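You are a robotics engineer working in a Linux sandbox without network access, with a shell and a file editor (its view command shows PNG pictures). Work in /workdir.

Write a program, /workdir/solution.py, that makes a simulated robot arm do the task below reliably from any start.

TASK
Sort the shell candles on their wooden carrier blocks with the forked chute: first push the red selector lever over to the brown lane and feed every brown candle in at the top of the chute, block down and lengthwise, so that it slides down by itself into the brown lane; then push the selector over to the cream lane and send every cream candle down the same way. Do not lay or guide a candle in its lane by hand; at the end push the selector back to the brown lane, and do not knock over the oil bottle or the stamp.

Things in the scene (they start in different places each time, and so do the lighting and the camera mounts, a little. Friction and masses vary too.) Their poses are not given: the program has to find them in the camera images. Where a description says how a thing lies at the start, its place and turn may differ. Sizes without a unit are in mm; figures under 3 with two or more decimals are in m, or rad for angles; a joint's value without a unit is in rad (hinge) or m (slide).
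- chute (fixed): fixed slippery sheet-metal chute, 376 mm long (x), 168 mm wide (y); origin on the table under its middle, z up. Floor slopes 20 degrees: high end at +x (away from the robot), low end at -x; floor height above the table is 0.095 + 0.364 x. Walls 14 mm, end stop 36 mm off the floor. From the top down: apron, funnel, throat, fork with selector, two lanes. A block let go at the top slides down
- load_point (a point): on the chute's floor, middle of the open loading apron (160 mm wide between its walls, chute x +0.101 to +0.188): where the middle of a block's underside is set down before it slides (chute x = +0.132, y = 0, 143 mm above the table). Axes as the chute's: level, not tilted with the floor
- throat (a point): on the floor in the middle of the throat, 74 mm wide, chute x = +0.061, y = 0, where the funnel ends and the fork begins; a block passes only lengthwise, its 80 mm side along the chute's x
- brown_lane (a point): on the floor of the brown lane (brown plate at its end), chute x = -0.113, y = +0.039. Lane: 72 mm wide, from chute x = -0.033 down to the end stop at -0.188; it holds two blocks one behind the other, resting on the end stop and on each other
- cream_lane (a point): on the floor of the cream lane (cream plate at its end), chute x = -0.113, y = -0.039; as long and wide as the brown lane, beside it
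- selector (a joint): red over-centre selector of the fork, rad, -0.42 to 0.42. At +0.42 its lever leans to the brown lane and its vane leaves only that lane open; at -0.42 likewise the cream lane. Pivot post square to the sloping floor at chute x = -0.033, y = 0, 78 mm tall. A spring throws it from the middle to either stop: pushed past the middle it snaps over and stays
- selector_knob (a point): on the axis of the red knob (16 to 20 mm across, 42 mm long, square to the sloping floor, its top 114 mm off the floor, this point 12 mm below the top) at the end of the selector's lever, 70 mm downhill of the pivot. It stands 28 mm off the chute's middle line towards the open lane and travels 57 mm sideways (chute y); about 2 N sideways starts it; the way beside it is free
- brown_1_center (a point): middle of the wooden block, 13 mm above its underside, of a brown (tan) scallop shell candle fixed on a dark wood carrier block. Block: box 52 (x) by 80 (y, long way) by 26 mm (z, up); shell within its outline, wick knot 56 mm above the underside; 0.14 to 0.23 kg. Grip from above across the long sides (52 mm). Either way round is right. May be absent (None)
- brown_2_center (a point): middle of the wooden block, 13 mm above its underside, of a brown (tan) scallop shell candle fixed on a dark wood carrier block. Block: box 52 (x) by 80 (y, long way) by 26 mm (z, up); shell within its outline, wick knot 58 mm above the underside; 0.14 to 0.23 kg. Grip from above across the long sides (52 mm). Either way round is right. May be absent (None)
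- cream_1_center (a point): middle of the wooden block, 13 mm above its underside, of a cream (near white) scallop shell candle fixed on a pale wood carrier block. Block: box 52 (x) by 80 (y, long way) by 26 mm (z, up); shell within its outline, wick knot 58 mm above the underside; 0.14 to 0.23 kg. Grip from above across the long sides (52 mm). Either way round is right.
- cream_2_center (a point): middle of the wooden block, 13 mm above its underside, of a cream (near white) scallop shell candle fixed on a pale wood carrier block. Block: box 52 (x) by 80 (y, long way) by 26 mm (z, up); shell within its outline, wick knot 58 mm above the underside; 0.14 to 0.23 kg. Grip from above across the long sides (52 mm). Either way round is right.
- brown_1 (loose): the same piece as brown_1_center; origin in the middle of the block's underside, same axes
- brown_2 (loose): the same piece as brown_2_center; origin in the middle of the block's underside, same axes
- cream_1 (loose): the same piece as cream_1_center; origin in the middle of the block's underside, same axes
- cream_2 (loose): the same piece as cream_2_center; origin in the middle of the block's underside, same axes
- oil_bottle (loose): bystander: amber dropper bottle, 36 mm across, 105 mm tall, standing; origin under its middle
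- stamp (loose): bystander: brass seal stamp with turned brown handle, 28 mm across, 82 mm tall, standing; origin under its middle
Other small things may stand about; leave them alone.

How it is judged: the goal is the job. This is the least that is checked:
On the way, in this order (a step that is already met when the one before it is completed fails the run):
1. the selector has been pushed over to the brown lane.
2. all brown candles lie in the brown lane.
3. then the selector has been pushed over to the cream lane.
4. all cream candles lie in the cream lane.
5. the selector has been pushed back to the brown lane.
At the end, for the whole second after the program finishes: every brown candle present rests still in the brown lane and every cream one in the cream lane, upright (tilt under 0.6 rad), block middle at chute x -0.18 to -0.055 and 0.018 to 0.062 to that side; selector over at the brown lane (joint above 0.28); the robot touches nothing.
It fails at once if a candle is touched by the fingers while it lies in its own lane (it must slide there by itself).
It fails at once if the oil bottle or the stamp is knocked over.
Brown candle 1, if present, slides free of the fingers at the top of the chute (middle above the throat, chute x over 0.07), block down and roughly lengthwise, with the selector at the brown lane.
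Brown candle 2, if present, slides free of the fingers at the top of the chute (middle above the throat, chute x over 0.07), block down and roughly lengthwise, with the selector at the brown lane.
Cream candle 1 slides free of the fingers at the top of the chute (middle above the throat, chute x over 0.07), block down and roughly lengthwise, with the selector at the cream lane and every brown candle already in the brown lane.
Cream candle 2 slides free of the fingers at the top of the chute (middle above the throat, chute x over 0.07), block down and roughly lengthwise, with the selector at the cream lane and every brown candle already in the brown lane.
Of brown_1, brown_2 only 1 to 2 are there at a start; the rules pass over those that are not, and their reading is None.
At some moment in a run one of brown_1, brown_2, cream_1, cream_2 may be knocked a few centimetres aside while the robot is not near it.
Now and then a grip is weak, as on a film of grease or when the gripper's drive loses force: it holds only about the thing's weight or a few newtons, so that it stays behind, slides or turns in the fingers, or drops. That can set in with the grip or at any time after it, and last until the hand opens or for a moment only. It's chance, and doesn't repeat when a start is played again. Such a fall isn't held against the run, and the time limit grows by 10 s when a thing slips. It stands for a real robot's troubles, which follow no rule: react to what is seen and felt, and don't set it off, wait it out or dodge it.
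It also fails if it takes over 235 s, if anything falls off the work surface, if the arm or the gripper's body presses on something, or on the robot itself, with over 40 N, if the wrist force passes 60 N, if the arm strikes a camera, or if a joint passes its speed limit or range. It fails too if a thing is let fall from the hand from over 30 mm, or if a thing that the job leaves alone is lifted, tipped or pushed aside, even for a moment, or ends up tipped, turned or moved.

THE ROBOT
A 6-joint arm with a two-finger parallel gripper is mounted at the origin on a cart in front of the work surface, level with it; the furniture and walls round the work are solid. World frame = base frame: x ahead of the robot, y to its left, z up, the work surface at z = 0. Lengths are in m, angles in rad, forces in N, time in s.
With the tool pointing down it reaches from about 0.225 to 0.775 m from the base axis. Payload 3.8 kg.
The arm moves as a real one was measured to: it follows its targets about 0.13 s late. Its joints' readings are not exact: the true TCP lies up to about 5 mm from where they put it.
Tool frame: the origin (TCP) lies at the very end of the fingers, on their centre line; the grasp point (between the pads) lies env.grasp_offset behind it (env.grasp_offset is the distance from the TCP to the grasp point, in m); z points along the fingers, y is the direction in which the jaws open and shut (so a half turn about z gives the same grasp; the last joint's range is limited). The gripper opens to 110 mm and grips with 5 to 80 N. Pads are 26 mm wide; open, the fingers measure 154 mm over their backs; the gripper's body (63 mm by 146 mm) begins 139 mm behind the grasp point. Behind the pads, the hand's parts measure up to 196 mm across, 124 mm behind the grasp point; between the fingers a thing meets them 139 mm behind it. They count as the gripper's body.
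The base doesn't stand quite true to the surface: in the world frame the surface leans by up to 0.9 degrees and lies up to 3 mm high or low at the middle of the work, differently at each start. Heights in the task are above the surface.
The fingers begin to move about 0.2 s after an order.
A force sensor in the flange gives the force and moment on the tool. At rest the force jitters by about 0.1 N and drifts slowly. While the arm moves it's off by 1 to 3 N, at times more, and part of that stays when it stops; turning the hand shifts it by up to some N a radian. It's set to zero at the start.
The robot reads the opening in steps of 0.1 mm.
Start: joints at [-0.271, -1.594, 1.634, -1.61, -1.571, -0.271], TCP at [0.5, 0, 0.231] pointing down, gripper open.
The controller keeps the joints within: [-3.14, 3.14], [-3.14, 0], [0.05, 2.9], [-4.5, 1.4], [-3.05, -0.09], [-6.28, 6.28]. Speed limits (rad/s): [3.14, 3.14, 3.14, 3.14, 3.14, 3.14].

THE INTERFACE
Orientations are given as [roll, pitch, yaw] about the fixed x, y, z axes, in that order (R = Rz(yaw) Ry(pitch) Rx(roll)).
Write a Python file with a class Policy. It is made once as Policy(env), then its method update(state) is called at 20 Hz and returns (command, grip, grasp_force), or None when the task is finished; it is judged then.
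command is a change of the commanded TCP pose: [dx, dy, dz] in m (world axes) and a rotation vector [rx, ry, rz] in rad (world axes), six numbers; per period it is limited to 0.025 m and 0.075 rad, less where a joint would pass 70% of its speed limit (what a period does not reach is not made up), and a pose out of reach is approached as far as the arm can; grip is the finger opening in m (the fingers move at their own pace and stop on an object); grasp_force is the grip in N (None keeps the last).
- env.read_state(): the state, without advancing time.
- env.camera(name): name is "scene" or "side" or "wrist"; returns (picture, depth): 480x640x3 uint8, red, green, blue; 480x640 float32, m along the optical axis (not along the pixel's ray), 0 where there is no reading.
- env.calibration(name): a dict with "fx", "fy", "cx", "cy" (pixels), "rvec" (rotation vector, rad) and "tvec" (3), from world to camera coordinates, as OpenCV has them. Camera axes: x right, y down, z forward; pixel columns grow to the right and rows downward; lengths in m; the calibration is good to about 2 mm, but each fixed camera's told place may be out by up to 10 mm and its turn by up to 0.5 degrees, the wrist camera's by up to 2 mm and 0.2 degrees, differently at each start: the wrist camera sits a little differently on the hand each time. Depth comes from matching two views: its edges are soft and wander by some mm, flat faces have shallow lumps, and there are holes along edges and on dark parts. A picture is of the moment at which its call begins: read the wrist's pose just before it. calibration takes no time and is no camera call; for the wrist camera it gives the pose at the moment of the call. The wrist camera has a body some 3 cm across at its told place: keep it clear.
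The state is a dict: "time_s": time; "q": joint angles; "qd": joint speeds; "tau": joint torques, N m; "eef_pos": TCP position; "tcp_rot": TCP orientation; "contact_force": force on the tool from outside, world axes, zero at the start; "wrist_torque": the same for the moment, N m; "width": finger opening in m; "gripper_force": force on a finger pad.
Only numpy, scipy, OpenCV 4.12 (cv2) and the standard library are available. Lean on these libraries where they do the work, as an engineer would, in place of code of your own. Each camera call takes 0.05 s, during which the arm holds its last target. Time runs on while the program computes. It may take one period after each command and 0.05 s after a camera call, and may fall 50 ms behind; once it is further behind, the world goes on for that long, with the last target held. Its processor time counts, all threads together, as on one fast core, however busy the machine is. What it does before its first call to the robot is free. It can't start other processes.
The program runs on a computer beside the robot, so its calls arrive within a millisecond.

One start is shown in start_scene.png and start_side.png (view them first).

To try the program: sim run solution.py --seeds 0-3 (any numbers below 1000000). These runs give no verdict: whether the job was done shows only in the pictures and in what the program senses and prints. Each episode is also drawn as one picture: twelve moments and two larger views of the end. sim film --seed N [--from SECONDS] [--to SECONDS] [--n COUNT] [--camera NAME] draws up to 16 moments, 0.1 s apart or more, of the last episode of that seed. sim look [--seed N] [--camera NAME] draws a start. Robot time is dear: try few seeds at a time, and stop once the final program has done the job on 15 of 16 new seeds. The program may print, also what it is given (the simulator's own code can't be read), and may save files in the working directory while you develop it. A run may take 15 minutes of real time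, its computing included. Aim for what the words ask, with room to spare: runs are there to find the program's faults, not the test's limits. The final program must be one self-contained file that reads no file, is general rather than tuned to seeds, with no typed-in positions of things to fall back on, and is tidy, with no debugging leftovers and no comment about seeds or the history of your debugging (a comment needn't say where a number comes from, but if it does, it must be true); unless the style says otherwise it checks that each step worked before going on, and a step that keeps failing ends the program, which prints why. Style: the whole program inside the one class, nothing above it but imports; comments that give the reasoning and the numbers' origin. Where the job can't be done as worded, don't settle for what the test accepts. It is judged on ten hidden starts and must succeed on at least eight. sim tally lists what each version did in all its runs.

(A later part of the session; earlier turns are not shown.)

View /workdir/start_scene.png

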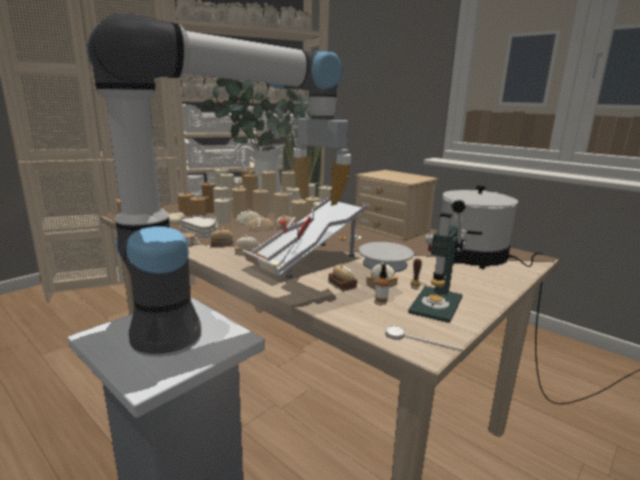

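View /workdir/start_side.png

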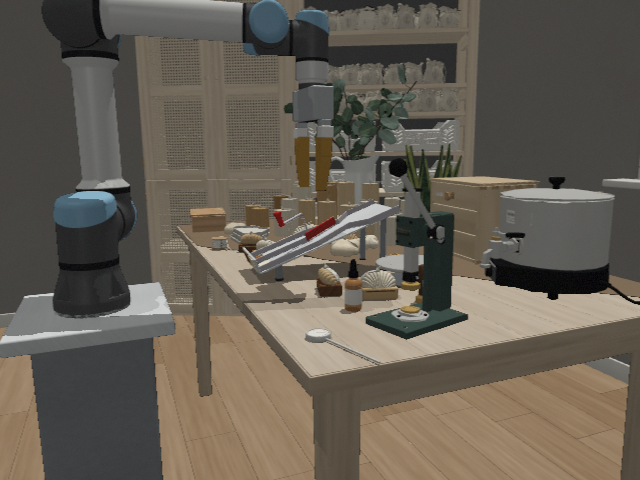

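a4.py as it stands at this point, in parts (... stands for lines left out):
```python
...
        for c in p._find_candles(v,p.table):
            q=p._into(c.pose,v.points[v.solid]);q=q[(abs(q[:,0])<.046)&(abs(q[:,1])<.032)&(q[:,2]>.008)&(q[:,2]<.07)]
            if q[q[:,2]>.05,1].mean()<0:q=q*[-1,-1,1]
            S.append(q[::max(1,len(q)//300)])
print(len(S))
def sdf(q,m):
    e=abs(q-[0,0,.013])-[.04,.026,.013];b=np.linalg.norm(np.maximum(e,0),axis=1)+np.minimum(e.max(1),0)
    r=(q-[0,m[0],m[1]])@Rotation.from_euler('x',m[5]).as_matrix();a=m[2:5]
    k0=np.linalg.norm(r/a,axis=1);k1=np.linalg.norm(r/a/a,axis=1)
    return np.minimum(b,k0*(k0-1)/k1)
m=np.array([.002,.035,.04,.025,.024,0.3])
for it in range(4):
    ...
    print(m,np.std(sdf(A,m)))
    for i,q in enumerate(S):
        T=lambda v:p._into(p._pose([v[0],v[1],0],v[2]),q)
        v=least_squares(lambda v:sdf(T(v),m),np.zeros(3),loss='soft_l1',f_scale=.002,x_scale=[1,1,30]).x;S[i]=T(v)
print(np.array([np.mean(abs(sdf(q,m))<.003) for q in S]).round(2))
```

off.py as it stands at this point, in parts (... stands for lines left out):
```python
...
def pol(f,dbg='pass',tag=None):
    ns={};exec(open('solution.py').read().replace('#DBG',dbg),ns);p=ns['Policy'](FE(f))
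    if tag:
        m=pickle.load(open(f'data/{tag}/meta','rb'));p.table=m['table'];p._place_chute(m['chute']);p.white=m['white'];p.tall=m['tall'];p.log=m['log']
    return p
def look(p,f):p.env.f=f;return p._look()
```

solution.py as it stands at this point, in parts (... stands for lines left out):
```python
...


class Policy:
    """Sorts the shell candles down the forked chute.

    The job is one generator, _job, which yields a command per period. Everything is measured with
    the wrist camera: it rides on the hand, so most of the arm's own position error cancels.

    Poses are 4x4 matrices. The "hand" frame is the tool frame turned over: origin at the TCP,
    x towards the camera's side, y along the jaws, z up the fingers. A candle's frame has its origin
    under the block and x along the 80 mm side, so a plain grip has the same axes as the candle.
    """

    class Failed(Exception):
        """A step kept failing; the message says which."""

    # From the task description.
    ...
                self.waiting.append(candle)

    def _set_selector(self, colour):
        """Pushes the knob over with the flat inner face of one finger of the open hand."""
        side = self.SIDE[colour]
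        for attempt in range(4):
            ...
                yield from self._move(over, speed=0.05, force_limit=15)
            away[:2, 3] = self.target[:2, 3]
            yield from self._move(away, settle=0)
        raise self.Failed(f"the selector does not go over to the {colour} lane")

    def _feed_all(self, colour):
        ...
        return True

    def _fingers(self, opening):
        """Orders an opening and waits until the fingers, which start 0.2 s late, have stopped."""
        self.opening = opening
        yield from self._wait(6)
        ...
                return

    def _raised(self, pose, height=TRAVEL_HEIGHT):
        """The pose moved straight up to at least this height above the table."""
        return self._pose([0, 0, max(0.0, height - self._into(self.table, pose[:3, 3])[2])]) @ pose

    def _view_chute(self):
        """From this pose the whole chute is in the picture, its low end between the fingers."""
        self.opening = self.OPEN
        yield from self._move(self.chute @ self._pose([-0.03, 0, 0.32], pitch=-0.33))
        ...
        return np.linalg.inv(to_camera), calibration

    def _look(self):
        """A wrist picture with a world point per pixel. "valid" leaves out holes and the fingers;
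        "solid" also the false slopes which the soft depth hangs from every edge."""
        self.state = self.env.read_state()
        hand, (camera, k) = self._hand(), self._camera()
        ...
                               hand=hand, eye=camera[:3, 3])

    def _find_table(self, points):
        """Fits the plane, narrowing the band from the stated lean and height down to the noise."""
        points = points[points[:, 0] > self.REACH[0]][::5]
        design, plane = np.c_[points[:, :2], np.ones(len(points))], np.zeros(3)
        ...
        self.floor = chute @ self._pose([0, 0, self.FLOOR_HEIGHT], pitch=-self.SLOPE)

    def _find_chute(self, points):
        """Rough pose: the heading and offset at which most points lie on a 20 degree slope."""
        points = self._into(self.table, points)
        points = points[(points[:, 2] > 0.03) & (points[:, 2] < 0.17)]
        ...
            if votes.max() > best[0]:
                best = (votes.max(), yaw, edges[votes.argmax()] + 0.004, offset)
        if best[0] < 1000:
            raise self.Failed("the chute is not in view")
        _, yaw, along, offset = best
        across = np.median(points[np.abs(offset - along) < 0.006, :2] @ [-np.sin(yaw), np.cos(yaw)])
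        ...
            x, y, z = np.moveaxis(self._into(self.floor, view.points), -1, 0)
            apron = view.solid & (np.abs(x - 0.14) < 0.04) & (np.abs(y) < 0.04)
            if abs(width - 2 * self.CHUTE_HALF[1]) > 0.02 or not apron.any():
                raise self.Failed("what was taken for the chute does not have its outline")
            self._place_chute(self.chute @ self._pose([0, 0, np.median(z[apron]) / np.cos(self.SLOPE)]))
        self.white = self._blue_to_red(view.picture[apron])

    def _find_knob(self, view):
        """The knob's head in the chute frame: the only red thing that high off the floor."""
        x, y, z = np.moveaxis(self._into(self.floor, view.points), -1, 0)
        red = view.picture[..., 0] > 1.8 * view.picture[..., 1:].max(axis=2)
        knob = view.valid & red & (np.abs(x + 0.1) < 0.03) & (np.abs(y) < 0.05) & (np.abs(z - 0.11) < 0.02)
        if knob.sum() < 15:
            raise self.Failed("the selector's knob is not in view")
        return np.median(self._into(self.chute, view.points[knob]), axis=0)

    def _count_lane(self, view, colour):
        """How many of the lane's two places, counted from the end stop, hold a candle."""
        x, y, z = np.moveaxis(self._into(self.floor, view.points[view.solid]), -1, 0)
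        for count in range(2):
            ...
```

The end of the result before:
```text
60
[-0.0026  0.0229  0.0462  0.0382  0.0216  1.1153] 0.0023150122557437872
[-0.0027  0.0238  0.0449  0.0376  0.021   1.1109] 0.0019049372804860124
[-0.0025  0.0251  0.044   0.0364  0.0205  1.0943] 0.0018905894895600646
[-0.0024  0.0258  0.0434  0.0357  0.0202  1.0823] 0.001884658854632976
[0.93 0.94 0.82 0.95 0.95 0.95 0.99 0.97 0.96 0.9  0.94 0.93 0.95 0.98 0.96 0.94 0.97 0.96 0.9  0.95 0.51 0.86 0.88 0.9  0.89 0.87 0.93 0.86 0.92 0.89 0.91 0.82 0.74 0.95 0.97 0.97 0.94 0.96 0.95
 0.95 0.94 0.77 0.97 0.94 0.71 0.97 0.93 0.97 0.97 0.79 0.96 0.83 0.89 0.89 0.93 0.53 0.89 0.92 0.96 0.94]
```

```bash
cd /workdir; python3 - <<'E'
s=open('a4.py').read()
s=s.replace("e=abs(q-[0,0,.013])-[.04,.026,.013]","e=abs(q-[0,0,.03])-[.04,.026,.03]").replace("return np.minimum(b,k0*(k0-1)/k1)","return np.maximum(b,np.minimum(q[:,2]-.026,k0*(k0-1)/k1))")
s=s.replace("v=least_squares(lambda v:sdf(T(v),m),np.zeros(3),loss='soft_l1',f_scale=.002,x_scale=[1,1,30]).x;","v=min((least_squares(lambda v:sdf(T(v),m),[0,0,y],loss='soft_l1',f_scale=.002,x_scale=[1,1,30]) for y in (0,np.pi)),key=lambda r:r.cost).x;")
s=s.replace("S.append(q[","COL.append(c.colour);S.append(q[").replace("S=[]","S=[];COL=[]")
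s+="""
for col in ('brown','cream'):
    A=np.vstack([q for q,c in zip(S,COL) if c==col]);mm=least_squares(lambda m:sdf(A,m),m,loss='soft_l1',f_scale=.002,x_scale=[1,1,1,1,1,30]).x;print(col,mm,np.std(sdf(A,mm)))
"""
exec(s)
E
```

```text
60
[-0.0039  0.0171  0.0506  0.0439  0.0227  1.172 ] 0.002293466399059996
[-0.0058  0.0147  0.0498  0.0474  0.0222  1.161 ] 0.0016892179261074783
[-0.0058  0.0157  0.0489  0.0465  0.0217  1.1521] 0.0016776632697227253
[-0.0057  0.0161  0.0486  0.0462  0.0216  1.1494] 0.001674332019020919
[0.91 0.93 0.83 0.95 0.95 0.94 0.96 0.96 0.96 0.87 0.95 0.94 0.96 0.99 0.97 0.94 0.98 0.97 0.92 0.96 0.95 0.87 0.85 0.9  0.91 0.88 0.93 0.86 0.95 0.89 0.93 0.82 0.93 0.96 0.97 0.97 0.95 0.96 0.97
 0.96 0.95 0.92 0.96 0.94 0.93 0.98 0.95 0.98 0.99 0.79 0.94 0.81 0.88 0.9  0.92 0.96 0.89 0.93 0.96 0.95]
brown [-0.0025  0.0238  0.0442  0.0361  0.021   1.1019] 0.0016604340115961493
cream [-0.0071  0.0125  0.0508  0.0507  0.0219  1.1579] 0.001529877801324262
```

```bash
cd /workdir; cat > solution.py <<'E'
import itertools
from types import SimpleNamespace

import cv2
import numpy as np
from scipy import ndimage
from scipy.optimize import least_squares
from scipy.spatial import ConvexHull, cKDTree
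from scipy.spatial.transform import Rotation


class Policy:
    """Sorts the shell candles down the forked chute.

    The job is one generator, _job, which yields a command per period. Everything is measured with
    the wrist camera: it rides on the hand, so most of the arm's own position error cancels.

    Poses are 4x4 matrices. The "hand" frame is the tool frame turned over: origin at the TCP,
    x towards the camera's side, y along the jaws, z up the fingers. A candle's frame has its origin
    under the block and x along the 80 mm side, so a plain grip has the same axes as the candle.
    """

    class Failed(Exception):
        """A step kept failing; the message says which."""

    # From the task description.
    PERIOD = 0.05
    OPEN = 0.110
    REACH = (0.225, 0.775)
    SLOPE = np.radians(20)
    FLOOR_HEIGHT = 0.095              # of the chute's floor at chute x = 0
    CHUTE_HALF = (0.188, 0.084)
    LOAD_X = 0.132
    PIVOT_X = -0.033                  # the selector's post, where the lanes begin
    LANE_Y = 0.039
    SIDE = {"brown": 1, "cream": -1}  # sign of each lane's chute y
    BLOCK = (0.080, 0.052, 0.026)

    TRAVEL_HEIGHT = 0.21   # the fingertips clear the chute, whose top is 0.177 above the table
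    SURVEY_HEIGHT = 0.38   # from here the camera covers about 0.8 m across and 0.35 m ahead
    GRIP_FORCE = 40.0      # far more than a 2.3 N candle needs, so that it does not pivot
    MAX_TILT = 0.85        # of the hand; tilting from one side to the other stands a candle up
    CELL = 0.01            # of the map of bare table, which covers 0 < x < 1 and -1 < y < 1

    def __init__(self, env):
        # The shell's shape is an ellipsoid fitted to the wrist camera's depth (1.7 mm rms).
        self.shell = self._pose([0, -0.006, 0.016], roll=1.15)
        self.shell_radii = np.array([0.049, 0.046, 0.022])
        grid = np.mgrid[-40:41:4, -26:27:4, 0:61:2].reshape(3, -1).T / 1000
        inside = grid[self._off_candle(grid) < 1e-6]
        self.hull = inside[ConvexHull(inside).vertices]

        self.env = env
        self.state = env.read_state()
        self.target = self._hand()
        self.opening = self.OPEN
        self.camera_in_hand = self._into(self._hand(), self._camera()[0][:3, 3])
        self.table = None        # frame on the work surface
        self.chute = None        # the chute's own frame
        self.floor = None        # frame on its sloping floor: x uphill, z square to the floor
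        self.scenery = None      # k-d tree of all that stands on the table, except the candles
        self.bare = np.zeros((100, 200), bool)
        self.waiting = []        # candles last seen outside the lanes
        self.last_held = None    # colour of the candle last gripped
        self.script = self._job()

    def update(self, state):
        self.state = state
        try:
            return next(self.script, None)
        except self.Failed as why:
            print("Stopped:", why)
            return None

    # ------------------------------------------------------------------ the job

    def _job(self):
        yield from self._first_survey()
        totals = {}
        for colour in ("brown", "cream"):
            yield from self._set_selector(colour)
            totals[colour] = yield from self._feed_all(colour)
        view = yield from self._set_selector("brown")
        if any(self._count_lane(view, colour) != total for colour, total in totals.items()):
            raise self.Failed("at the last look the lanes do not hold what was fed")
        print("Done. In their lanes:", totals)

    def _look_around(self):
        """Four overlapping pictures of the table within the arm's reach."""
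        self.opening = self.OPEN
        views = []
        for x, y in ((0.42, -0.14), (0.58, -0.14), (0.58, 0.36), (0.42, 0.38)):
            yield from self._move(self._pose([x, y, self.SURVEY_HEIGHT]))
            views.append(self._look())
        return views

    def _first_survey(self):
        views = yield from self._look_around()
        points = np.vstack([view.points[view.solid][::3] for view in views])
        self._find_table(points)
        self._find_chute(points)
        views.append((yield from self._view_chute()))
        self._refine_chute(views[-1])
        self._list_candles(views)
        points = np.vstack([self._standing(view) for view in views])
        for candle in self.waiting:
            points = self._without(points, candle.pose, 0.012)
        self.scenery = cKDTree(self._thinned(points))

    def _list_candles(self, views):
        self.waiting = []
        seen = [candle for view in views for candle in self._find_candles(view)]
        for candle in sorted(seen, key=lambda c: -c.match):
            if all(self._apart(candle, other) > 0.04 for other in self.waiting):
                self.waiting.append(candle)
        for view in views:
            self._map_table(view)

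    def _set_selector(self, colour):
        """Pushes the knob over with the flat inner face of one finger of the open hand."""
        side = self.SIDE[colour]
        for attempt in itertools.count():
            view = yield from self._view_chute()
            if side * self._find_knob(view)[1] > 0.02:   # it rests 28 mm from the middle
                return view
            if attempt == 3:
                raise self.Failed(f"the selector does not go over to the {colour} lane")
            # The lever's given sizes put the knob point at chute x = -0.128, z = 0.157, and 6 mm
            # further downhill at mid-stroke. The pad starts 14 mm clear of the knob and leaves it
            # 16 mm past the middle, short of the stop; the spring does the rest.
            start, end = (self.chute @ self._pose([-0.132, side * (pad + self.OPEN / 2), 0.149])
                          for pad in (-0.052, 0.006 + 0.004 * attempt))
            yield from self._move(self._raised(start))
            if (yield from self._move(start, speed=0.08, force_limit=8)):
                yield from self._move(end, speed=0.05, force_limit=15)
            yield from self._move(self._raised(self.target), settle=0)

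    def _feed_all(self, colour):
        """Feeds candles until the lane is seen to hold all of this colour; returns their number."""
        total, in_lane, searches = (2 if colour == "cream" else 1), 0, 0
        for _ in range(12):
            candles = [c for c in self.waiting if c.colour == colour]
            total = min(2, max(total, in_lane + len(candles)))
            if in_lane == 2 or (in_lane == total and searches > 0):   # with only one, look for a second
                return in_lane
            if candles:
                searches = 0
                if (yield from self._handle(candles[0])):
                    in_lane = self._count_lane((yield from self._view_chute()), colour)
            elif searches < 2:
                searches += 1
                views = yield from self._look_around()
                views.append((yield from self._view_chute()))
                in_lane = self._count_lane(views[-1], colour)
                self._list_candles(views)
            else:
                raise self.Failed(f"a {colour} candle is neither in its lane nor anywhere it can be fetched from")
        raise self.Failed(f"after many tries only {in_lane} of {total} {colour} candles are in their lane")

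    def _handle(self, candle, feed=True):
        """One try at a candle: feeds it or, if it cannot be gripped right for that, stands it in the
        open. Returns whether it may have gone down the chute."""
        # It may have been knocked aside since it was listed, so look again from close above.
        self.waiting = [c for c in self.waiting if c is not candle]
        for _ in range(2):
            view = yield from self._view_from_above(candle)
            listed, candle = candle, self._find_again(view, candle)
            if candle is None:
                return False
            if self._apart(candle, listed) < 0.03:
                break
        self.waiting = [c for c in self.waiting if self._apart(c, candle) > 0.04]
        self._map_table(view)
        obstacles = self._without(np.vstack([self._standing(view), self.scenery.data]), candle.pose, 0.007)
        grip = self._plan_grip(candle, obstacles)
        if grip is None:
            neighbour = min(self.waiting, key=lambda c: self._apart(c, candle), default=None)
            self.waiting.append(candle)
            print(f"No room for the fingers at a {candle.colour} candle.")
            if feed and neighbour is not None and self._apart(neighbour, candle) < 0.12:
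                yield from self._handle(neighbour, feed=False)
            return False
        held = yield from self._pick(candle, grip)
        if held is None:
            self.waiting.append(candle)
            return False
        if feed and self._can_feed(held):
            held = yield from self._feed(held)
            if held is None:
                return True
        candle.pose = yield from self._stand_in_the_open(held, obstacles)
        self.waiting.insert(0, candle)
        return False

    def _pick(self, candle, grip):
        """Grips the candle and lifts it a little. Returns its pose in the hand, or None."""
        self.opening = grip.opening
        hover = candle.pose @ grip.pose @ self._pose([0, 0, 0.075])   # fingertips just off the candle
        yield from self._move(self._raised(hover), settle=2)
        yield from self._move(hover, speed=0.2)
        seen = self._fit(self._look(), [candle.pose], self._freedom(candle.pose))
        if seen is not None and self._apart(seen, candle) < 0.008:
            pose = seen.pose @ grip.pose
            if (yield from self._move(pose @ self._pose([0, 0, 0.06]), pose, speed=0.06, force_limit=8)):
                held = yield from self._close_and_lift(seen.pose, grip.span, candle.colour)
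                if held is not None:
                    return held
        yield from self._let_go(grip.opening)
        return None

    def _close_and_lift(self, candle_pose, span, colour):
        yield from self._fingers(0.0)
        self.last_held = colour
        if abs(self.state["width"] - span) > 0.007:
            return None
        # The pads centre the block and square it to themselves.
        held = np.linalg.inv(self.target) @ candle_pose
        across = max(held[:3, :2].T, key=lambda axis: abs(axis[1]))
        square = Rotation.align_vectors([[0, np.sign(across[1]), 0]], [across])[0].as_matrix()
        middle = self._out_of(held, np.array([0, 0, self.BLOCK[2] / 2])) * [1, 0, 1]
        held[:3, :3] = square @ held[:3, :3]
        held[:3, 3] = middle - held[:3, 2] * self.BLOCK[2] / 2

        # A candle at or under the chute's edge is first drawn out until it is 12 mm clear of it.
        x, y, z = self._into(self.floor, self._out_of(candle_pose, self.hull)).T
        side = np.sign(y.mean())
        overlap = self.CHUTE_HALF[1] + 0.012 - (side * y).min()
        out = self.target
        if overlap > 0 and z.min() < -0.015 and np.abs(x).min() < 0.22:
            out = self._pose(side * overlap * self.chute[:3, 1]) @ out
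            yield from self._move(self._pose([0, 0, 0.003]) @ out, speed=0.05, settle=0, force_limit=20)
        before = self._middle(out @ held)[2]
        yield from self._move(self._pose([0, 0, 0.02]) @ out, speed=0.08, settle=3, force_limit=25)
        now = self._find_in_hand(held)
        if now is not None:
            slip = np.linalg.inv(held) @ now
            if np.linalg.norm(slip[:3, 3]) < 0.008 and Rotation.from_matrix(slip[:3, :3]).magnitude() < 0.25:
                return now
            gap = self._middle(self.target @ now)[2] - before
            yield from self._move(self._pose([0, 0, -max(gap, 0)]) @ self.target, speed=0.02, force_limit=5)
        print("The candle slipped on lifting: letting go to grip it again.")
        return None

    @staticmethod
    def _can_feed(held):
        """Held across the long sides, and upright enough for the hand to stay clear on the apron."""
        return abs(held[1, 1]) > 0.9 and held[2, 2] > np.cos(0.45)

    def _feed(self, held):
        """Carries the candle to the apron, sets it flat on the slope and lets go. Returns None, or
        its pose in the hand if it has turned too far on the way to be fed."""
        def hand_at(x, y, off_floor):
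            block = self._pose([x / np.cos(self.SLOPE), y, off_floor], yaw=0 if held[0, 0] > 0 else np.pi)
            return self.floor @ block @ np.linalg.inv(held)

        for _ in range(4):
            # Come in beside the apron, never over the lanes, from where a dropped candle could not be
            # fetched back. 36 mm off the floor clears the 14 mm wall even if the block sags to the
            # fingertips; once it leaves them the opening changes, and the move stops for a look.
            way = [hand_at(self.LOAD_X, 0, 0.036)]
            y = self._into(self.chute, self.target[:3, 3])[1]
            if abs(y) > self.CHUTE_HALF[1]:
                way.insert(0, hand_at(0.11, np.sign(y) * min(abs(y), 0.13), 0.044))
            height = self._into(self.table, way[0][:3, 3])[2]
            width = self.state["width"]
            arrived = yield from self._move(self._raised(self.target, height), *way, settle=3, force_limit=25,
                                            while_true=lambda: abs(self.state["width"] - width) < 0.003)
            held = self._find_in_hand(held)
            if held is None:
                print("The candle slipped out of the fingers on the way.")
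                break
            if not self._can_feed(held):
                print("The candle turned in the fingers: standing it on the table again.")
                return held
            if arrived:
                yield from self._set_down(hand_at(self.LOAD_X, 0, 0), self.floor)
                break
        else:
            return held
        yield from self._let_go(0.085)
        return None

    def _stand_in_the_open(self, held, obstacles):
        """Puts the held candle on bare table, as upright as the hand can turn it; returns its pose."""
        way, hand = self._plan_standing(held, obstacles)
        opening = min(self.OPEN, self.state["width"] + 0.028)
        yield from self._move(*way, speed=0.2, settle=3, force_limit=25)
        now = self._find_in_hand(held)
        if now is not None:
            held = now
            yield from self._set_down(self._resting(self.target, held), self.table)
        yield from self._let_go(opening)
        return hand @ held

    def _set_down(self, hand, ground):
        """Lowers the last few mm slowly, until the wrist feels the candle land."""
        up = ground[:3, 2]
        yield from self._move(self._pose(0.008 * up) @ hand, speed=0.08, settle=3, force_limit=8)
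        yield from self._move(self._pose(-0.006 * up) @ hand, speed=0.012, force_limit=3.5)

    def _let_go(self, opening):
        yield from self._fingers(opening)
        yield from self._wait(6)   # time for the candle to settle, or to slide out between the fingers
        back = self.target @ self._pose([0, 0, 0.08])
        yield from self._move(back, self._raised(back), speed=0.2, settle=0)

    # ------------------------------------------------------------------ motion

    def _command(self, pose):
        shift = pose[:3, 3] - self.target[:3, 3]
        turn = Rotation.from_matrix(pose[:3, :3] @ self.target[:3, :3].T).as_rotvec()
        self.target = pose
        return np.r_[shift, turn], self.opening, self.GRIP_FORCE

    def _wait(self, periods):
        for _ in range(periods):
            yield self._command(self.target)

    def _move(self, *way, speed=0.3, settle=7, force_limit=None, while_true=None):
        """Moves the hand through the poses, then waits "settle" periods for the lagging arm.
        Returns False if a change of force or the condition stopped it."""
        # Yaw is interpolated as a plain number within +-pi, so the last joint never winds up.
        knots = np.array([np.r_[p[:3, 3], Rotation.from_matrix(p[:3, :3]).as_euler("ZYX")]
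                          for p in (self.target, *way)])
        legs = np.diff(knots, axis=0)
        # 1.2 rad/s is 80% of the turn allowed per period.
        times = np.r_[0, np.cumsum(np.maximum(np.linalg.norm(legs[:, :3], axis=1) / speed,
                                              np.linalg.norm(legs[:, 3:], axis=1) / 1.2) + 1e-6)]
        # A running mean ramps the speed and rounds the corners.
        ramp = 3 if speed > 0.1 else 1
        clock = np.arange(1 - ramp, np.ceil(times[-1] / self.PERIOD) + ramp + 1) * self.PERIOD
        path = np.column_stack([np.interp(clock, times, column) for column in knots.T])
        path = ndimage.uniform_filter1d(path, 2 * ramp + 1, axis=0, mode="nearest")
        force_before = np.array(self.state["contact_force"])
        for row in np.vstack([path] + [path[-1]] * settle):
            yield self._command(self._pose(row[:3], *row[3:]))
            if force_limit and np.linalg.norm(self.state["contact_force"] - force_before) > force_limit:
                # The target runs ahead of the arm: take it back, in steps the controller accepts.
                stop = self._hand()
                while np.linalg.norm(back := stop[:3, 3] - self.target[:3, 3]) > 1e-6:
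                    yield self._command(self._pose(back * min(1, 0.02 / np.linalg.norm(back))) @ self.target)
                yield from self._wait(3)
                return False
            if while_true and not while_true():
                yield from self._wait(7)
                return False
        if settle >= 7 and np.linalg.norm(self.state["eef_pos"] - self.target[:3, 3]) > 0.002:
            self.target = self._hand()   # the controller cut a step short; count on from where it is
        return True

    def _fingers(self, opening):
        """Orders an opening and waits until the fingers, which start 0.2 s late, have stopped."""
        self.opening = opening
        yield from self._wait(6)
        for _ in range(20):
            before = self.state["width"]
            yield from self._wait(2)
            if abs(self.state["width"] - before) < 0.0003:
                return

    def _raised(self, pose, height=TRAVEL_HEIGHT):
        """The pose moved straight up to at least this height above the table."""
        return self._pose([0, 0, max(0.0, height - self._into(self.table, pose[:3, 3])[2])]) @ pose

    def _view_chute(self):
        """From this pose the whole chute is in the picture, its low end between the fingers."""
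        self.opening = self.OPEN
        yield from self._move(self.chute @ self._pose([-0.03, 0, 0.32], pitch=-0.33))
        return self._look()

    def _view_from_above(self, candle):
        self.opening = self.OPEN
        x, y, z = self._into(self.chute, self._middle(candle.pose))
        if z < 0.05:   # on the table: keep to one side of the chute, to see under its edge
            y = np.sign(y) * max(abs(y), self.CHUTE_HALF[1] + 0.08)
        pose = self._pose(self._out_of(self.chute, np.array([x, y, z + 0.12])) - self.camera_in_hand * [1, 1, 0])
        pose = self._raised(pose)
        while pose[2, 3] < self.SURVEY_HEIGHT and self._room(pose, self.OPEN, self.scenery.data) < 0.025:
            pose[2, 3] += 0.02
        yield from self._move(pose)
        return self._look()

    # ------------------------------------------------------------------ planning

    def _room(self, hand, opening, obstacles):
        """Least distance from the obstacle points to the hand and its camera, or to their way in."""
        points = self._into(hand, obstacles)
        x, y, z = np.abs(points[:, 0]), np.abs(points[:, 1]), points[:, 2]
        # The fingers are wedges, as the wrist camera shows them: 7 mm thick at the tip, 43 mm from
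        # about 85 mm up. The body is 63 by 146 mm and starts 158 mm up, with the wider wrist behind it.
        # The camera's body is given twice its stated size.
        thickness = np.clip(0.007 + 0.43 * z, 0.007, 0.043)
        fingers = self._off_box(x - np.clip(0.013 + 0.06 * z, 0.013, 0.022), y - opening / 2 - thickness, -z)
        body = self._off_box(x - np.where(z < 0.23, 0.032, 0.05), y - 0.073, 0.158 - z)
        x, y, z = (points - self.camera_in_hand).T
        camera = self._off_box(np.hypot(x, y) - 0.03, -z - 0.03)
        return np.min([fingers, body, camera], initial=np.inf)

    def _arm_fits(self, hand):
        """Whether the arm can hold the hand so, its wrist clear of the scenery and of the camera."""
        # The link lengths are a UR5e's; with them the given start joints give the given start pose.
        wrist = self._out_of(hand, np.array([0, 0, 0.341]))
        radius = np.hypot(*wrist[:2])
        if radius < 0.27 or abs(np.arctan2(hand[1, 0], hand[0, 0])) > 2.9:   # keep yaw off its seam at pi
            return False
        heading = np.arctan2(wrist[1], wrist[0]) - np.arcsin(0.133 / radius)
        left = np.array([-np.sin(heading), np.cos(heading), 0])
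        ahead = np.cross(left, hand[:3, 2])
        bend = wrist - 0.1 * ahead / np.linalg.norm(ahead)
        joints = np.array([wrist, bend, bend - 0.133 * left])
        return (np.linalg.norm(joints[2] - [0, 0, 0.163]) < 0.79
                and np.linalg.norm(joints - self._out_of(hand, self.camera_in_hand), axis=1).min() > 0.105
                and self.scenery.query(joints, distance_upper_bound=0.1)[0].min() > 0.09)

    def _plan_grip(self, candle, obstacles):
        """The plainest grip on the block that leaves room round the hand, in the candle's frame."""
        offset = obstacles - self._middle(candle.pose)
        obstacles = self._thinned(obstacles[np.hypot(*offset[:, :2].T) < 0.11 + 1.3 * np.maximum(offset[:, 2], 0)])
        # Costs are in mm of room that each departure from the plain grip must buy. A grip over the
        # ends (odd quarter turns) or a steep one cannot feed the chute: it costs a second pick.
        options = []
        for quarter, pitch, roll in itertools.product(range(4), np.radians(np.arange(-165, 181, 15)),
                                                      (0, -0.1, 0.1, -0.2, 0.2)):
            turn = self._pose([0, 0, self.BLOCK[2] / 2], quarter * np.pi / 2, pitch, roll)
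            hand = candle.pose @ turn
            if hand[2, 2] < np.cos(self.MAX_TILT) or not self._arm_fits(hand):
                continue
            span = self.BLOCK[1 - quarter % 2]
            swing = np.arccos(np.clip(hand[:3, 0] @ self.chute[:3, 0], -1, 1))
            cost = 30 * abs(roll) + 12 * abs(pitch) + swing + 10 * (quarter % 2 == 1 or abs(pitch) > 0.3)
            for shift, depth, play in itertools.product((0, -0.01, 0.01), (0.006, 0.002, -0.004), (0.024, 0.014)):
                pose = turn @ self._pose([shift, 0, -depth])   # depth: fingertips past the block's middle
                tips = np.array([[x, y * (span + play) / 2, 0] for x in (-0.013, 0.013) for y in (-1, 1)])
                if self._into(self.table, self._out_of(candle.pose @ pose, tips))[:, 2].min() > 0.003:
                    options.append(SimpleNamespace(
                        pose=pose, span=span, opening=span + play,
                        cost=cost + 300 * abs(shift) + 600 * (0.006 - depth) + 200 * (0.024 - play)))
        best, least = None, np.inf
        for grip in sorted(options, key=lambda option: option.cost):
            if grip.cost >= least:
                break
            room = self._room(candle.pose @ grip.pose, grip.opening, obstacles)
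            cost = grip.cost + 1000 * max(0.0, 0.010 - room) + 2000 * max(0.0, 0.005 - room)
            if room > 0 and cost < least:
                best, least = grip, cost
        return best

    def _resting(self, hand, held):
        """The hand moved up or down until the held candle just touches the table."""
        lowest = self._into(self.table, self._out_of(hand @ held, self.hull))[:, 2].min()
        return self._pose([0, 0, -lowest]) @ hand

    def _plan_standing(self, held, obstacles):
        """A way to the nearest roomy spot on this side of the chute, and the hand's pose there."""
        free = ndimage.distance_transform_edt(self.bare)[::2, ::2] * self.CELL
        spots = np.argwhere(free > 0.06) * 2 * self.CELL - [0, 1]
        order = np.linalg.norm(spots - self.target[:2, 3], axis=1) + 4 * np.maximum(0.09 - free[free > 0.06], 0)
        spots = np.c_[spots, np.zeros(len(spots))][np.argsort(order)]
        side = np.sign(self._into(self.chute, self.target[:3, 3])[1])
        spots = spots[(side * self._into(self.chute, spots)[:, 1] > 0) & (np.linalg.norm(spots, axis=1) < 0.72)]
        pitch = np.clip(-np.arctan2(held[0, 2], held[2, 2]), -self.MAX_TILT, self.MAX_TILT)
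        yaw = np.arctan2(self.target[1, 0], self.target[0, 0])
        obstacles = self._thinned(obstacles)
        opening = self.state["width"]

        def room(hand):
            return min(self._room(hand, opening, obstacles), self._off_candle(self._into(hand @ held, obstacles)).min())

        overhead = None
        for turn, spot in itertools.product(np.radians([0, 45, -45, 90, -90, 135, -135, 180]), spots[:20]):
            if overhead and turn != 0:
                break
            hand = self._resting(self._pose(spot, yaw + turn, pitch), held)
            if not self._arm_fits(hand) or self._room(hand, opening + 0.028, obstacles) < 0.012:
                continue
            above = self._pose([0, 0, 0.02]) @ hand
            overhead = overhead or ([self._raised(self.target, 0.24), self._raised(hand, 0.24), above], hand)
            # Just over the table a slip does no harm: go that way if it is open and needs no real turn.
            line = np.linspace(0, above[:3, 3] - self.target[:3, 3], 9)
            if turn == 0 and above[:3, 2] @ self.target[:3, 2] > np.cos(0.25) and abs(line[-1, 2]) < 0.02:
                rooms = [room(self._pose(step) @ self.target) for step in line]
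                if min(rooms) >= min(rooms[0], 0.01):
                    return [above], hand
        if overhead is None:
            raise self.Failed("there is no bare table on which to stand the candle")
        return overhead

    # ------------------------------------------------------------------ pictures, table and chute

    def _camera(self):
        calibration = self.env.calibration("wrist")
        to_camera = np.eye(4)
        to_camera[:3, :3] = Rotation.from_rotvec(np.ravel(calibration["rvec"])).as_matrix()
        to_camera[:3, 3] = np.ravel(calibration["tvec"])
        return np.linalg.inv(to_camera), calibration

    def _look(self):
        """A wrist picture with a world point per pixel. "valid" leaves out holes and the fingers;
        "solid" also the false slopes which the soft depth hangs from every edge."""
        self.state = self.env.read_state()
        hand, (camera, k) = self._hand(), self._camera()
        picture, depth = self.env.camera("wrist")
        row, column = np.indices(depth.shape)
        points = self._out_of(camera, np.dstack([(column - k["cx"]) / k["fx"] * depth,
                                                 (row - k["cy"]) / k["fy"] * depth, depth]))
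        x, y, z = np.moveaxis(self._into(hand, points), -1, 0)
        beyond_pad = np.abs(y) - self.state["width"] / 2
        fingers = (np.abs(x) < 0.03) & (beyond_pad > -0.002) & (beyond_pad < 0.05) & (z > -0.005)
        valid = (depth > 0) & (cv2.dilate(fingers.astype(np.uint8), np.ones((13, 13))) == 0)
        # A step of 2% of the depth over three pixels is a face seen at more than about 75 degrees.
        solid = valid & (cv2.morphologyEx(depth, cv2.MORPH_GRADIENT, np.ones((3, 3))) < 0.02 * depth)
        return SimpleNamespace(picture=picture.astype(np.float32), points=points, valid=valid, solid=solid,
                               area=(depth / k["fx"]) ** 2, hand=hand, eye=camera[:3, 3])

    def _standing(self, view):
        """The view's points on things that stand on the table."""
        points = view.points[view.solid]
        return self._thinned(points[self._into(self.table, points)[:, 2] > 0.010])

    def _map_table(self, view):
        def cells(points):
            index = np.round((points[:, :2] + [0, 1]) / self.CELL).astype(int)
            return tuple(index[np.all((index > 0) & (index < self.bare.shape), axis=1)].T)

        points = view.points[view.solid][::2]
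        height = self._into(self.table, points)[:, 2]
        self.bare[cells(points[(np.abs(height) < 0.005) & (points[:, 0] > self.REACH[0])])] = True
        self.bare[cells(points[height > 0.010])] = False
        if self.scenery is not None:
            self.bare[cells(self.scenery.data)] = False

    def _find_table(self, points):
        """Fits the plane, narrowing the band from the stated lean and height down to the noise."""
        points = points[points[:, 0] > self.REACH[0]][::5]
        design, plane = np.c_[points[:, :2], np.ones(len(points))], np.zeros(3)
        for band in (0.02, 0.008, 0.004, 0.002):
            near = np.abs(design @ plane - points[:, 2]) < band
            plane = np.linalg.lstsq(design[near], points[near, 2], rcond=None)[0]
        self.table = self._pose([0, 0, plane[2]], pitch=-plane[0], roll=plane[1])

    def _place_chute(self, chute):
        self.chute = chute
        self.floor = chute @ self._pose([0, 0, self.FLOOR_HEIGHT], pitch=-self.SLOPE)

    def _find_chute(self, points):
        """Rough pose: the heading and offset at which most points lie on a 20 degree slope."""
        points = self._into(self.table, points)
        points = self._thinned(points[(points[:, 2] > 0.03) & (points[:, 2] < 0.17)])
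        chute_x = (points[:, 2] - self.FLOOR_HEIGHT) / np.tan(self.SLOPE)
        best = (0,)
        for yaw in np.radians(np.arange(-60, 61, 2)):
            offset = points[:, :2] @ [np.cos(yaw), np.sin(yaw)] - chute_x
            votes, edges = np.histogram(offset, bins=125, range=(0, 1))
            if votes.max() > best[0]:
                best = (votes.max(), yaw, edges[votes.argmax()] + 0.004, offset)
        if best[0] < 500:
            raise self.Failed("the chute is not in view")
        _, yaw, along, offset = best
        across = np.median(points[np.abs(offset - along) < 0.006, :2] @ [-np.sin(yaw), np.cos(yaw)])
        self._place_chute(self.table @ self._pose(yaw=yaw) @ self._pose([along, across, 0]))

    def _refine_chute(self, view):
        """Heading and middle line from the outline, x from the top edge, height from the apron."""
        for _ in range(2):
            points, off_floor = self._into(self.chute, view.points), self._into(self.floor, view.points)[..., 2]
            labels, _ = ndimage.label(view.solid & (np.abs(off_floor - 0.005) < 0.013) & (points[..., 2] > 0.02))
            sheet = points[labels == 1 + np.bincount(labels.ravel())[1:].argmax()]
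            (x, y), (length, width), degrees = cv2.minAreaRect(sheet[:, :2].astype(np.float32))
            if length < width:
                length, width, degrees = width, length, degrees + 90
            outline = self._pose([x, y, 0], np.radians((degrees + 90) % 180 - 90))
            self._place_chute(self.chute @ outline @ self._pose([length / 2 - self.CHUTE_HALF[0], 0, 0]))
            x, y, z = self._into(self.floor, view.points[view.solid]).T
            apron = (np.abs(x - 0.14) < 0.04) & (np.abs(y) < 0.04) & (np.abs(z) < 0.02)
            if abs(width - 2 * self.CHUTE_HALF[1]) > 0.02 or not apron.any():
                raise self.Failed("what was taken for the chute does not have its outline")
            self._place_chute(self.chute @ self._pose([0, 0, np.median(z[apron]) / np.cos(self.SLOPE)]))

    def _find_knob(self, view):
        """The knob's head in the chute frame: the only red thing that high off the floor."""
        x, y, z = np.moveaxis(self._into(self.floor, view.points), -1, 0)
        red = view.picture[..., 0] > 1.8 * view.picture[..., 1:].max(axis=2)
        knob = view.valid & red & (np.abs(x + 0.1) < 0.03) & (np.abs(y) < 0.05) & (np.abs(z - 0.11) < 0.02)
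        if knob.sum() < 15:
            raise self.Failed("the selector's knob is not in view")
        return np.median(self._into(self.chute, view.points[knob]), axis=0)

    def _count_lane(self, view, colour):
        """How many of the lane's two places, counted from the end stop, hold a candle."""
        x, y, z = self._into(self.floor, view.points[view.solid]).T
        for count in range(2):
            middle = -self.CHUTE_HALF[0] / np.cos(self.SLOPE) + (count + 0.5) * self.BLOCK[0]
            # Below 68 mm, which leaves out the lever above the lane.
            place = (np.abs(x - middle) < 0.025) & (np.abs(y - self.SIDE[colour] * self.LANE_Y) < 0.018) & (z < 0.068)
            if place.sum() < 50 or np.mean(z[place] > 0.02) < 0.7:
                return count
        return 2

    def _is_chute(self, points):
        """Which points are on the chute's floor, walls or vane, or down in the lanes."""
        x, y, z = self._into(self.floor, points).T
        above_pivot = x - self.PIVOT_X / np.cos(self.SLOPE)
        vane = (np.abs(np.abs(y) - above_pivot * np.tan(0.42)) < 0.01) & (above_pivot < 0.1) & (z < 0.035)
        return ((np.abs(x) < 0.215) & (np.abs(y) < self.CHUTE_HALF[1] + 0.008) & (z > -0.012)
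                & ((z < 0.02) | vane | (above_pivot < 0.012)))

    # ------------------------------------------------------------------ candles

    def _off_candle(self, points):
        """Signed distance to a candle in its own frame: block and shell, cut to the block's outline."""
        x, y, z = np.moveaxis(points, -1, 0)
        scaled = self._into(self.shell, points) / self.shell_radii
        size = np.linalg.norm(scaled, axis=-1)
        shell = size * (size - 1) / (np.linalg.norm(scaled / self.shell_radii, axis=-1) + 1e-9)
        outline = self._off_box(np.abs(x) - self.BLOCK[0] / 2, np.abs(y) - self.BLOCK[1] / 2, -z)
        return np.maximum(outline, np.minimum(z - self.BLOCK[2], shell))

    def _freedom(self, pose):
        """The frame in which a fit may move a candle, and which of x, y, z, yaw, pitch, roll."""
        upright = pose[:3, 2] @ self.table[:3, 2] > 0.9999
        return self.table, [0, 1, 3] if upright else list(range(6))

    def _fit(self, view, starts, freedom, tries=1, least_match=0.78):
        """Fits the candle's shape to the depth from the most promising starting poses."""
        frame, axes = freedom
        middle = np.mean([self._middle(start) for start in starts], axis=0)
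        # All the pixels whose rays pass within 70 mm of the candle.
        rays = view.points[view.solid] - view.eye
        ranges = np.linalg.norm(rays, axis=1)
        near = (rays @ (middle - view.eye) / ranges) ** 2 > np.sum((middle - view.eye) ** 2) - 0.07 ** 2
        points, rays = rays[near] + view.eye, rays[near] / ranges[near, None]
        surface = points[(np.linalg.norm(points - middle, axis=1) < 0.07) & ~self._is_chute(points)
                         & (self._into(self.table, points)[:, 2] > 0.008)]
        if len(surface) < 200:
            return None
        # Seen points should lie on the candle, and the air in front of any seen point outside it.
        surface = surface[::len(surface) // 200]
        air = np.vstack([(points - step * rays)[i::len(points) // 200] for i, step in enumerate((0.005, 0.012, 0.022))])
        both = np.vstack([surface, air])

        def errors(pose):
            off = self._off_candle(self._into(pose, both))
            off[len(surface):] = np.minimum(off[len(surface):], 0)
            return off

        def moved(start, values):
            change = np.zeros(6)
            change[axes] = values
            pivot = frame.copy()
            pivot[:3, 3] = self._middle(start)
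            return pivot @ self._pose(change[:3], *change[3:]) @ np.linalg.inv(pivot) @ start

        def refined(start):   # the Cauchy loss lets go of points that belong to a neighbour
            fit = least_squares(lambda values: errors(moved(start, values)), np.zeros(len(axes)), loss="cauchy",
                                f_scale=0.002, x_scale=np.repeat([0.005, 0.15], 3)[axes], ftol=1e-3, max_nfev=25)
            return fit.cost, moved(start, fit.x)

        starts = sorted(starts, key=lambda start: np.log1p((errors(start) / 0.004) ** 2).sum())
        pose = min(map(refined, starts[:tries]), key=lambda result: result[0])[1]

        # The match: of the rays that should end on the candle, unless something well in front hides
        # it, the share that do. At least 12 cm2, some 30% of its outline, must be seen.
        along = np.linalg.norm(self._middle(pose) - view.eye) + np.arange(-0.05, 0.05, 0.006)
        hit = self._off_candle(self._into(pose, view.eye + along[:, None, None] * rays[::3])).min(axis=0) < 0
        off = self._off_candle(self._into(pose, points))
        on = np.abs(off) < 0.0035
        expected = (hit & (ranges[near][::3] > along[0])) | ((off < 0.008) & ~self._is_chute(points)
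                                                             & (self._into(self.table, points)[:, 2] > 0.03))[::3]
        match = (on[::3] & expected).sum() / max(expected.sum(), 1)
        #DBG
        if match < least_match or 3 * view.area[view.solid][near][::3][on[::3] & hit].sum() < 0.0012:
            return None
        # Blue over red is about 0.57 on a tan shell and 0.81 on a cream one, in light or shade. With
        # the shell hidden it is lying upside down, so it is the one that was dropped.
        shell = view.picture[view.solid][near][on & (self._into(pose, points)[:, 2] > 0.033)]
        colour = self.last_held
        if len(shell) > 50 and pose[2, 2] > 0.7:
            colour = "cream" if np.median(shell[:, 2] / np.maximum(shell[:, 0], 1)) > 0.69 else "brown"
        return SimpleNamespace(pose=pose, match=match, colour=colour)

    def _find_candles(self, view, around=None):
        """Tries a fit under each high spot in reach (or within 0.13 m of "around"), highest first."""
        points = view.points[view.solid][::2]
        points = points[self._into(self.table, points)[:, 2] > 0.04]
        points = points[~self._is_chute(points) & (np.hypot(*points[:, :2].T) < self.REACH[1] + 0.03)]
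        if around is not None:
            points = points[np.hypot(*(points - around)[:, :2].T) < 0.13]
        points = self._thinned(points)
        candles = []
        while len(points):
            flat = self._into(self.table, points)
            top = flat[flat[:, 2].argmax()]
            apart = np.hypot(*(flat - top)[:, :2].T)
            cap = (apart < 0.045) & (flat[:, 2] > top[2] - 0.025)
            x, y, _ = flat[cap].mean(axis=0)
            candle = None
            if cap.sum() > 40 and 0.054 < top[2] < 0.072:   # the wick and its label, on a standing candle
                starts = [self.table @ self._pose([x, y, 0], yaw) @ self._pose([0, -0.005, 0])
                          for yaw in np.radians(np.arange(0, 360, 20))]
                candle = self._fit(view, starts, self._freedom(self.table), tries=3)
            if (candle is None and cap.sum() > 40 and self.last_held and top[2] < 0.26
                    and np.median(self.scenery.query(points[cap])[0]) > 0.010):
                candle = self._fit_fallen(view, flat, top)   # something new, after a candle was handled
            points = points[apart > 0.035]
            if candle is not None:
                candles.append(candle)
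                points = self._without(points, candle.pose, 0.008)
        return candles

    def _fit_fallen(self, view, flat, top):
        """Fits a candle lying on any of its six sides under the high spot (table frame)."""
        x, y, _ = flat[(np.hypot(*(flat - top)[:, :2].T) < 0.075) & (flat[:, 2] > top[2] - 0.04)].mean(axis=0)
        starts = []
        for (pitch, roll), yaw in itertools.product(((0, 0), (0, 1), (0, 2), (0, 3), (1, 0), (-1, 0)), range(12)):
            turned = self._pose([x, y, 0], yaw * np.pi / 6, pitch * np.pi / 2, roll * np.pi / 2) @ self._pose([0, 0, -0.026])
            lift = top[2] - 0.003 - self._out_of(turned, self.hull)[:, 2].max()
            starts.append(self.table @ self._pose([0, 0, lift]) @ turned)
        return self._fit(view, starts, (self.table, list(range(6))), tries=16)

    def _find_again(self, view, candle):
        """The nearest candle of its colour, preferring one that is not listed as another."""
        found = [c for c in self._find_candles(view, self._middle(candle.pose)) if c.colour == candle.colour]
        return min(found, default=None,
                   key=lambda c: (any(self._apart(c, other) < 0.02 for other in self.waiting), self._apart(c, candle)))

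    def _find_in_hand(self, held):
        """The candle's pose in the hand, given where it last was there; None if it is gone."""
        if self.state["width"] < 0.01:
            return None
        # Flat pads leave it free only to slide along them and to pivot.
        view, middle = self._look(), self._middle(held)
        starts = [view.hand @ self._pose(middle - [0, 0, sag], pitch=pitch) @ self._pose(-middle) @ held
                  for sag in (0, 0.012, 0.024) for pitch in np.radians(np.arange(-180, 180, 20))]
        candle = self._fit(view, starts, (view.hand, [0, 1, 2, 4]), tries=4, least_match=0.3)
        return None if candle is None else np.linalg.inv(view.hand) @ candle.pose

    # ------------------------------------------------------------------ geometry

    def _hand(self):
        roll, pitch, yaw = self.state["tcp_rot"]
        return self._pose(self.state["eef_pos"], yaw, pitch, roll) @ self._pose(pitch=np.pi)

    def _without(self, points, candle_pose, margin):
        return points[self._off_candle(self._into(candle_pose, points)) > margin]

    def _middle(self, candle_pose):
        """The middle of the whole candle, which is about that of the block's top."""
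        return candle_pose[:3, 3] + self.BLOCK[2] * candle_pose[:3, 2]

    def _apart(self, a, b):
        return np.linalg.norm(self._middle(a.pose) - self._middle(b.pose))

    @staticmethod
    def _off_box(*excess):
        """Signed distance to a box, from how far a point lies beyond each of its faces."""
        return np.linalg.norm(np.maximum(excess, 0), axis=0) + np.minimum(np.max(excess, axis=0), 0)

    @staticmethod
    def _thinned(points):
        """One point per 4 mm cube."""
        return points[np.unique(np.round(points / 0.004).astype(int) @ [1, 10 ** 4, 10 ** 8], return_index=True)[1]]

    @staticmethod
    def _pose(position=(0, 0, 0), yaw=0.0, pitch=0.0, roll=0.0):
        pose = np.eye(4)
        pose[:3, :3] = Rotation.from_euler("ZYX", [yaw, pitch, roll]).as_matrix()
        pose[:3, 3] = position
        return pose

    @staticmethod
    def _into(frame, points):
        return (points - frame[:3, 3]) @ frame[:3, :3]

    @staticmethod
    def _out_of(frame, points):
        return points @ frame[:3, :3].T + frame[:3, 3]
E
sed -i "s/;p.white=m\['white'\];p.tall=m\['tall'\]/;p.scenery=m.get('scenery');p.m=m/" off.py
cat > a5.py <<'E'
from off import *
import time,builtins
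builtins.OUT=[]
for tag in ('14653168','14653169','14653754'):
    F=load(tag);p=pol(F[0],"OUT.append([*pose[:2,3],match,3 * view.area[view.solid][near][::3][on[::3] & hit].sum()*1e4])",tag=tag)
    for i,f in enumerate(F[:24]):
        if f['st']['width']<.06:
            p.env.f=f;p.state=f['st'];OUT.clear()
            r=[p._find_in_hand(p._pose([0,0,-.007],y)) for y in (0,np.pi)];k=int(OUT[1][2]>OUT[0][2])
            print(i,'hand',v6(r[k]),np.round(OUT[k][2:],2));continue
        if i in(4,5,11,17,18,19):continue
        v=look(p,f);OUT.clear();t=time.time();c=p._find_candles(v)
        print(i,'%.2fs'%(time.time()-t),''.join(x.colour[0] for x in c),' '.join('(%.3f %.3f|%.2f %d)'%tuple(o) for o in OUT))
E
OMP_NUM_THREADS=1 python3 a5.py
```

```text
0 0.13s bb (0.568 -0.169|0.96 29) (0.492 -0.059|0.96 30) (0.680 -0.109|0.35 14)
1 0.16s bb (0.571 -0.172|0.83 29) (0.446 0.327|0.62 20) (0.498 -0.059|0.98 31) (0.478 0.464|0.70 33)
2 0.16s ccb (0.481 0.466|0.95 32) (0.452 0.332|0.95 29) (0.500 -0.059|0.93 28)
3 0.35s b (0.572 -0.172|0.97 35) (0.693 -0.127|0.29 12) (0.712 -0.129|0.25 10) (0.691 -0.086|0.30 13) (0.742 -0.050|0.30 12) (0.754 -0.109|0.24 10) (0.771 -0.110|0.25 10) (0.743 -0.140|0.24 10) (0.759 -0.135|0.23 10) (0.758 -0.079|0.28 12)
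6 0.09s bb (0.570 -0.167|0.94 28) (0.493 -0.059|0.95 29)
7 0.13s bb (0.491 -0.061|0.97 33) (0.565 -0.172|0.92 27)
8 hand [ 0.0005  0.0027 -0.0103 -0.     -0.3189  0.    ] [ 0.97 23.61]
9 hand [ 0.0007  0.0027 -0.0103 -0.     -0.3453  0.    ] [ 0.96 23.16]
10 hand [ 0.0003  0.0027 -0.0103 -0.     -0.3284  0.    ] [ 0.97 23.28]
12 0.05s b (0.495 -0.058|0.96 28)
13 0.07s b (0.496 -0.059|0.93 27)
14 hand [ 0.0024  0.0025 -0.0084 -0.     -0.0348 -0.    ] [ 0.95 23.12]
15 hand [ 0.0025  0.0024 -0.0083 -0.     -0.0298  0.    ] [ 0.94 22.67]
16 hand [ 0.0028  0.0022 -0.0086  0.     -0.0538 -0.    ] [ 0.95 23.02]
20 0.09s cc (0.481 0.467|0.97 37) (0.412 0.390|0.98 29)
21 0.10s cc (0.485 0.468|0.98 30) (0.413 0.390|0.98 29)
22 0.13s cc (0.411 0.387|0.95 28) (0.481 0.466|0.95 29)
23 hand [-0.004   0.0032 -0.0085  0.     -0.0393 -0.    ] [ 0.98 24.16]
0 0.08s cc (0.531 -0.218|0.98 29) (0.449 -0.122|0.97 31)
1 0.11s c (0.454 -0.123|0.62 24) (0.535 -0.218|0.98 37) (0.585 0.389|0.65 26)
2 0.09s b (0.375 0.347|0.64 21) (0.591 0.391|0.91 29)
3 0.36s cb (0.534 -0.220|0.95 37) (0.587 0.387|0.91 36) (0.739 -0.144|0.24 10) (0.390 0.338|0.82 11) (0.698 -0.132|0.28 11) (0.693 -0.077|0.32 13) (0.768 -0.105|0.25 10) (0.677 -0.096|0.33 14) (0.715 -0.121|0.30 12) (0.754 -0.079|0.30 13)
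6 0.10s b (0.590 0.385|0.93 28) (0.376 0.344|0.56 16)
7 0.12s b (0.589 0.385|0.93 26) (0.720 0.280|0.31 12)
8 hand [-0.003   0.0013 -0.0084 -0.     -0.0106 -0.    ] [ 0.95 22.67]
9 hand [-0.0024  0.0011 -0.0084 -0.     -0.026   0.    ] [ 0.96 22.65]
10 hand [-0.0025  0.0012 -0.0085  0.     -0.0272  0.    ] [ 0.96 22.38]
12 0.06s b (0.378 0.351|0.89 26)
13 0.07s b (0.378 0.350|0.88 24)
14 hand [ 0.0023  0.0001 -0.0094  3.1416  0.054   0.    ] [ 0.95 20.35]
15 hand [ 0.0024  0.0001 -0.0094  3.1416  0.0578  0.    ] [ 0.95 20.43]
16 hand [ 0.0021 -0.0001 -0.0094  3.1416  0.0439  0.    ] [ 0.95 20.16]
20 0.07s cc (0.513 -0.157|0.97 28) (0.447 -0.121|0.97 30)
21 0.09s cc (0.513 -0.157|0.98 30) (0.449 -0.121|0.97 30)
22 0.16s c (0.624 -0.338|0.53 10) (0.511 -0.159|0.96 27) (0.447 -0.120|0.76 24)
23 0.09s cc (0.513 -0.158|0.98 29) (0.449 -0.122|0.96 29)
0 0.11s c (0.539 -0.113|0.98 29) (0.691 -0.043|0.38 13) (0.688 -0.131|0.35 14)
1 0.13s cb (0.544 -0.115|0.96 32) (0.556 0.359|0.83 32) (0.706 -0.127|0.29 13)
2 0.06s cb (0.378 0.372|0.98 33) (0.557 0.354|0.86 27)
3 0.53s cc (0.544 -0.117|0.95 29) (0.375 0.372|0.98 27) (0.710 -0.135|0.27 11) (0.753 -0.129|0.25 10) (0.711 -0.087|0.27 11) (0.684 -0.092|0.32 13) (0.730 -0.059|0.32 13) (0.700 -0.067|0.31 12) (0.764 -0.087|0.28 12) (0.717 -0.063|0.32 13) (0.680 -0.118|0.32 13) (0.735 -0.143|0.25 10) (0.552 0.350|1.00 8)
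6 0.09s cb (0.379 0.372|0.98 35) (0.557 0.354|0.95 29)
7 0.16s b (0.557 0.353|0.94 26) (0.707 0.281|0.45 20) (0.375 0.371|0.88 9)
8 hand [-0.0021  0.0001 -0.0071  3.1416  0.0524  0.    ] [ 0.95 20.16]
9 hand [-0.0023  0.0002 -0.0067  3.1416  0.0446  0.    ] [ 0.96 20.55]
10 hand [-0.0016  0.0003 -0.01    3.1416  0.0874  0.    ] [ 0.96 20.6 ]
12 0.47s c (0.543 -0.116|0.92 25) (0.391 0.363|0.74 18) (0.713 -0.127|0.27 11) (0.735 -0.144|0.25 10) (0.691 -0.098|0.30 12) (0.761 -0.117|0.24 10) (0.689 -0.130|0.29 12) (0.751 -0.074|0.29 12) (0.714 -0.060|0.33 13) (0.724 -0.098|0.29 12) (0.718 -0.077|0.31 13) (0.683 -0.077|0.34 13) (0.751 -0.064|0.30 12)
13 0.49s c (0.544 -0.116|0.93 26) (0.389 0.363|0.73 19) (0.746 -0.123|0.31 12) (0.735 -0.148|0.24 10) (0.699 -0.125|0.31 12) (0.691 -0.132|0.29 12) (0.767 -0.109|0.25 10) (0.757 -0.067|0.30 12) (0.726 -0.059|0.30 12) (0.690 -0.093|0.31 12) (0.701 -0.060|0.34 13) (0.716 -0.078|0.26 10) (0.687 -0.073|0.31 12)
14 0.06s c (0.540 -0.114|0.96 30)
15 0.35s c (0.540 -0.117|0.94 27) (0.696 -0.122|0.31 13) (0.675 -0.086|0.31 13) (0.690 -0.128|0.34 14) (0.686 -0.103|0.31 13) (0.686 -0.088|0.30 12)
16 hand [ 0.0005  0.0019 -0.0044 -0.     -0.0108  0.    ] [ 0.98 23.92]
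17 hand [ 0.0003  0.0019 -0.0042 -0.     -0.0089  0.    ] [ 0.98 24.15]
18 hand [ 0.0005  0.0018 -0.0045  0.     -0.0209  0.    ] [ 0.98 23.85]
20 0.16s  (0.691 -0.047|0.39 14) (0.683 -0.126|0.34 14) (0.677 -0.101|0.31 13) (0.694 -0.140|0.40 15)
21 0.10s  (0.710 0.274|0.36 18) (0.720 -0.075|0.30 13)
22 0.03s  (0.374 0.371|0.61 20)
23 0.05s c (0.381 0.376|0.97 30)
```

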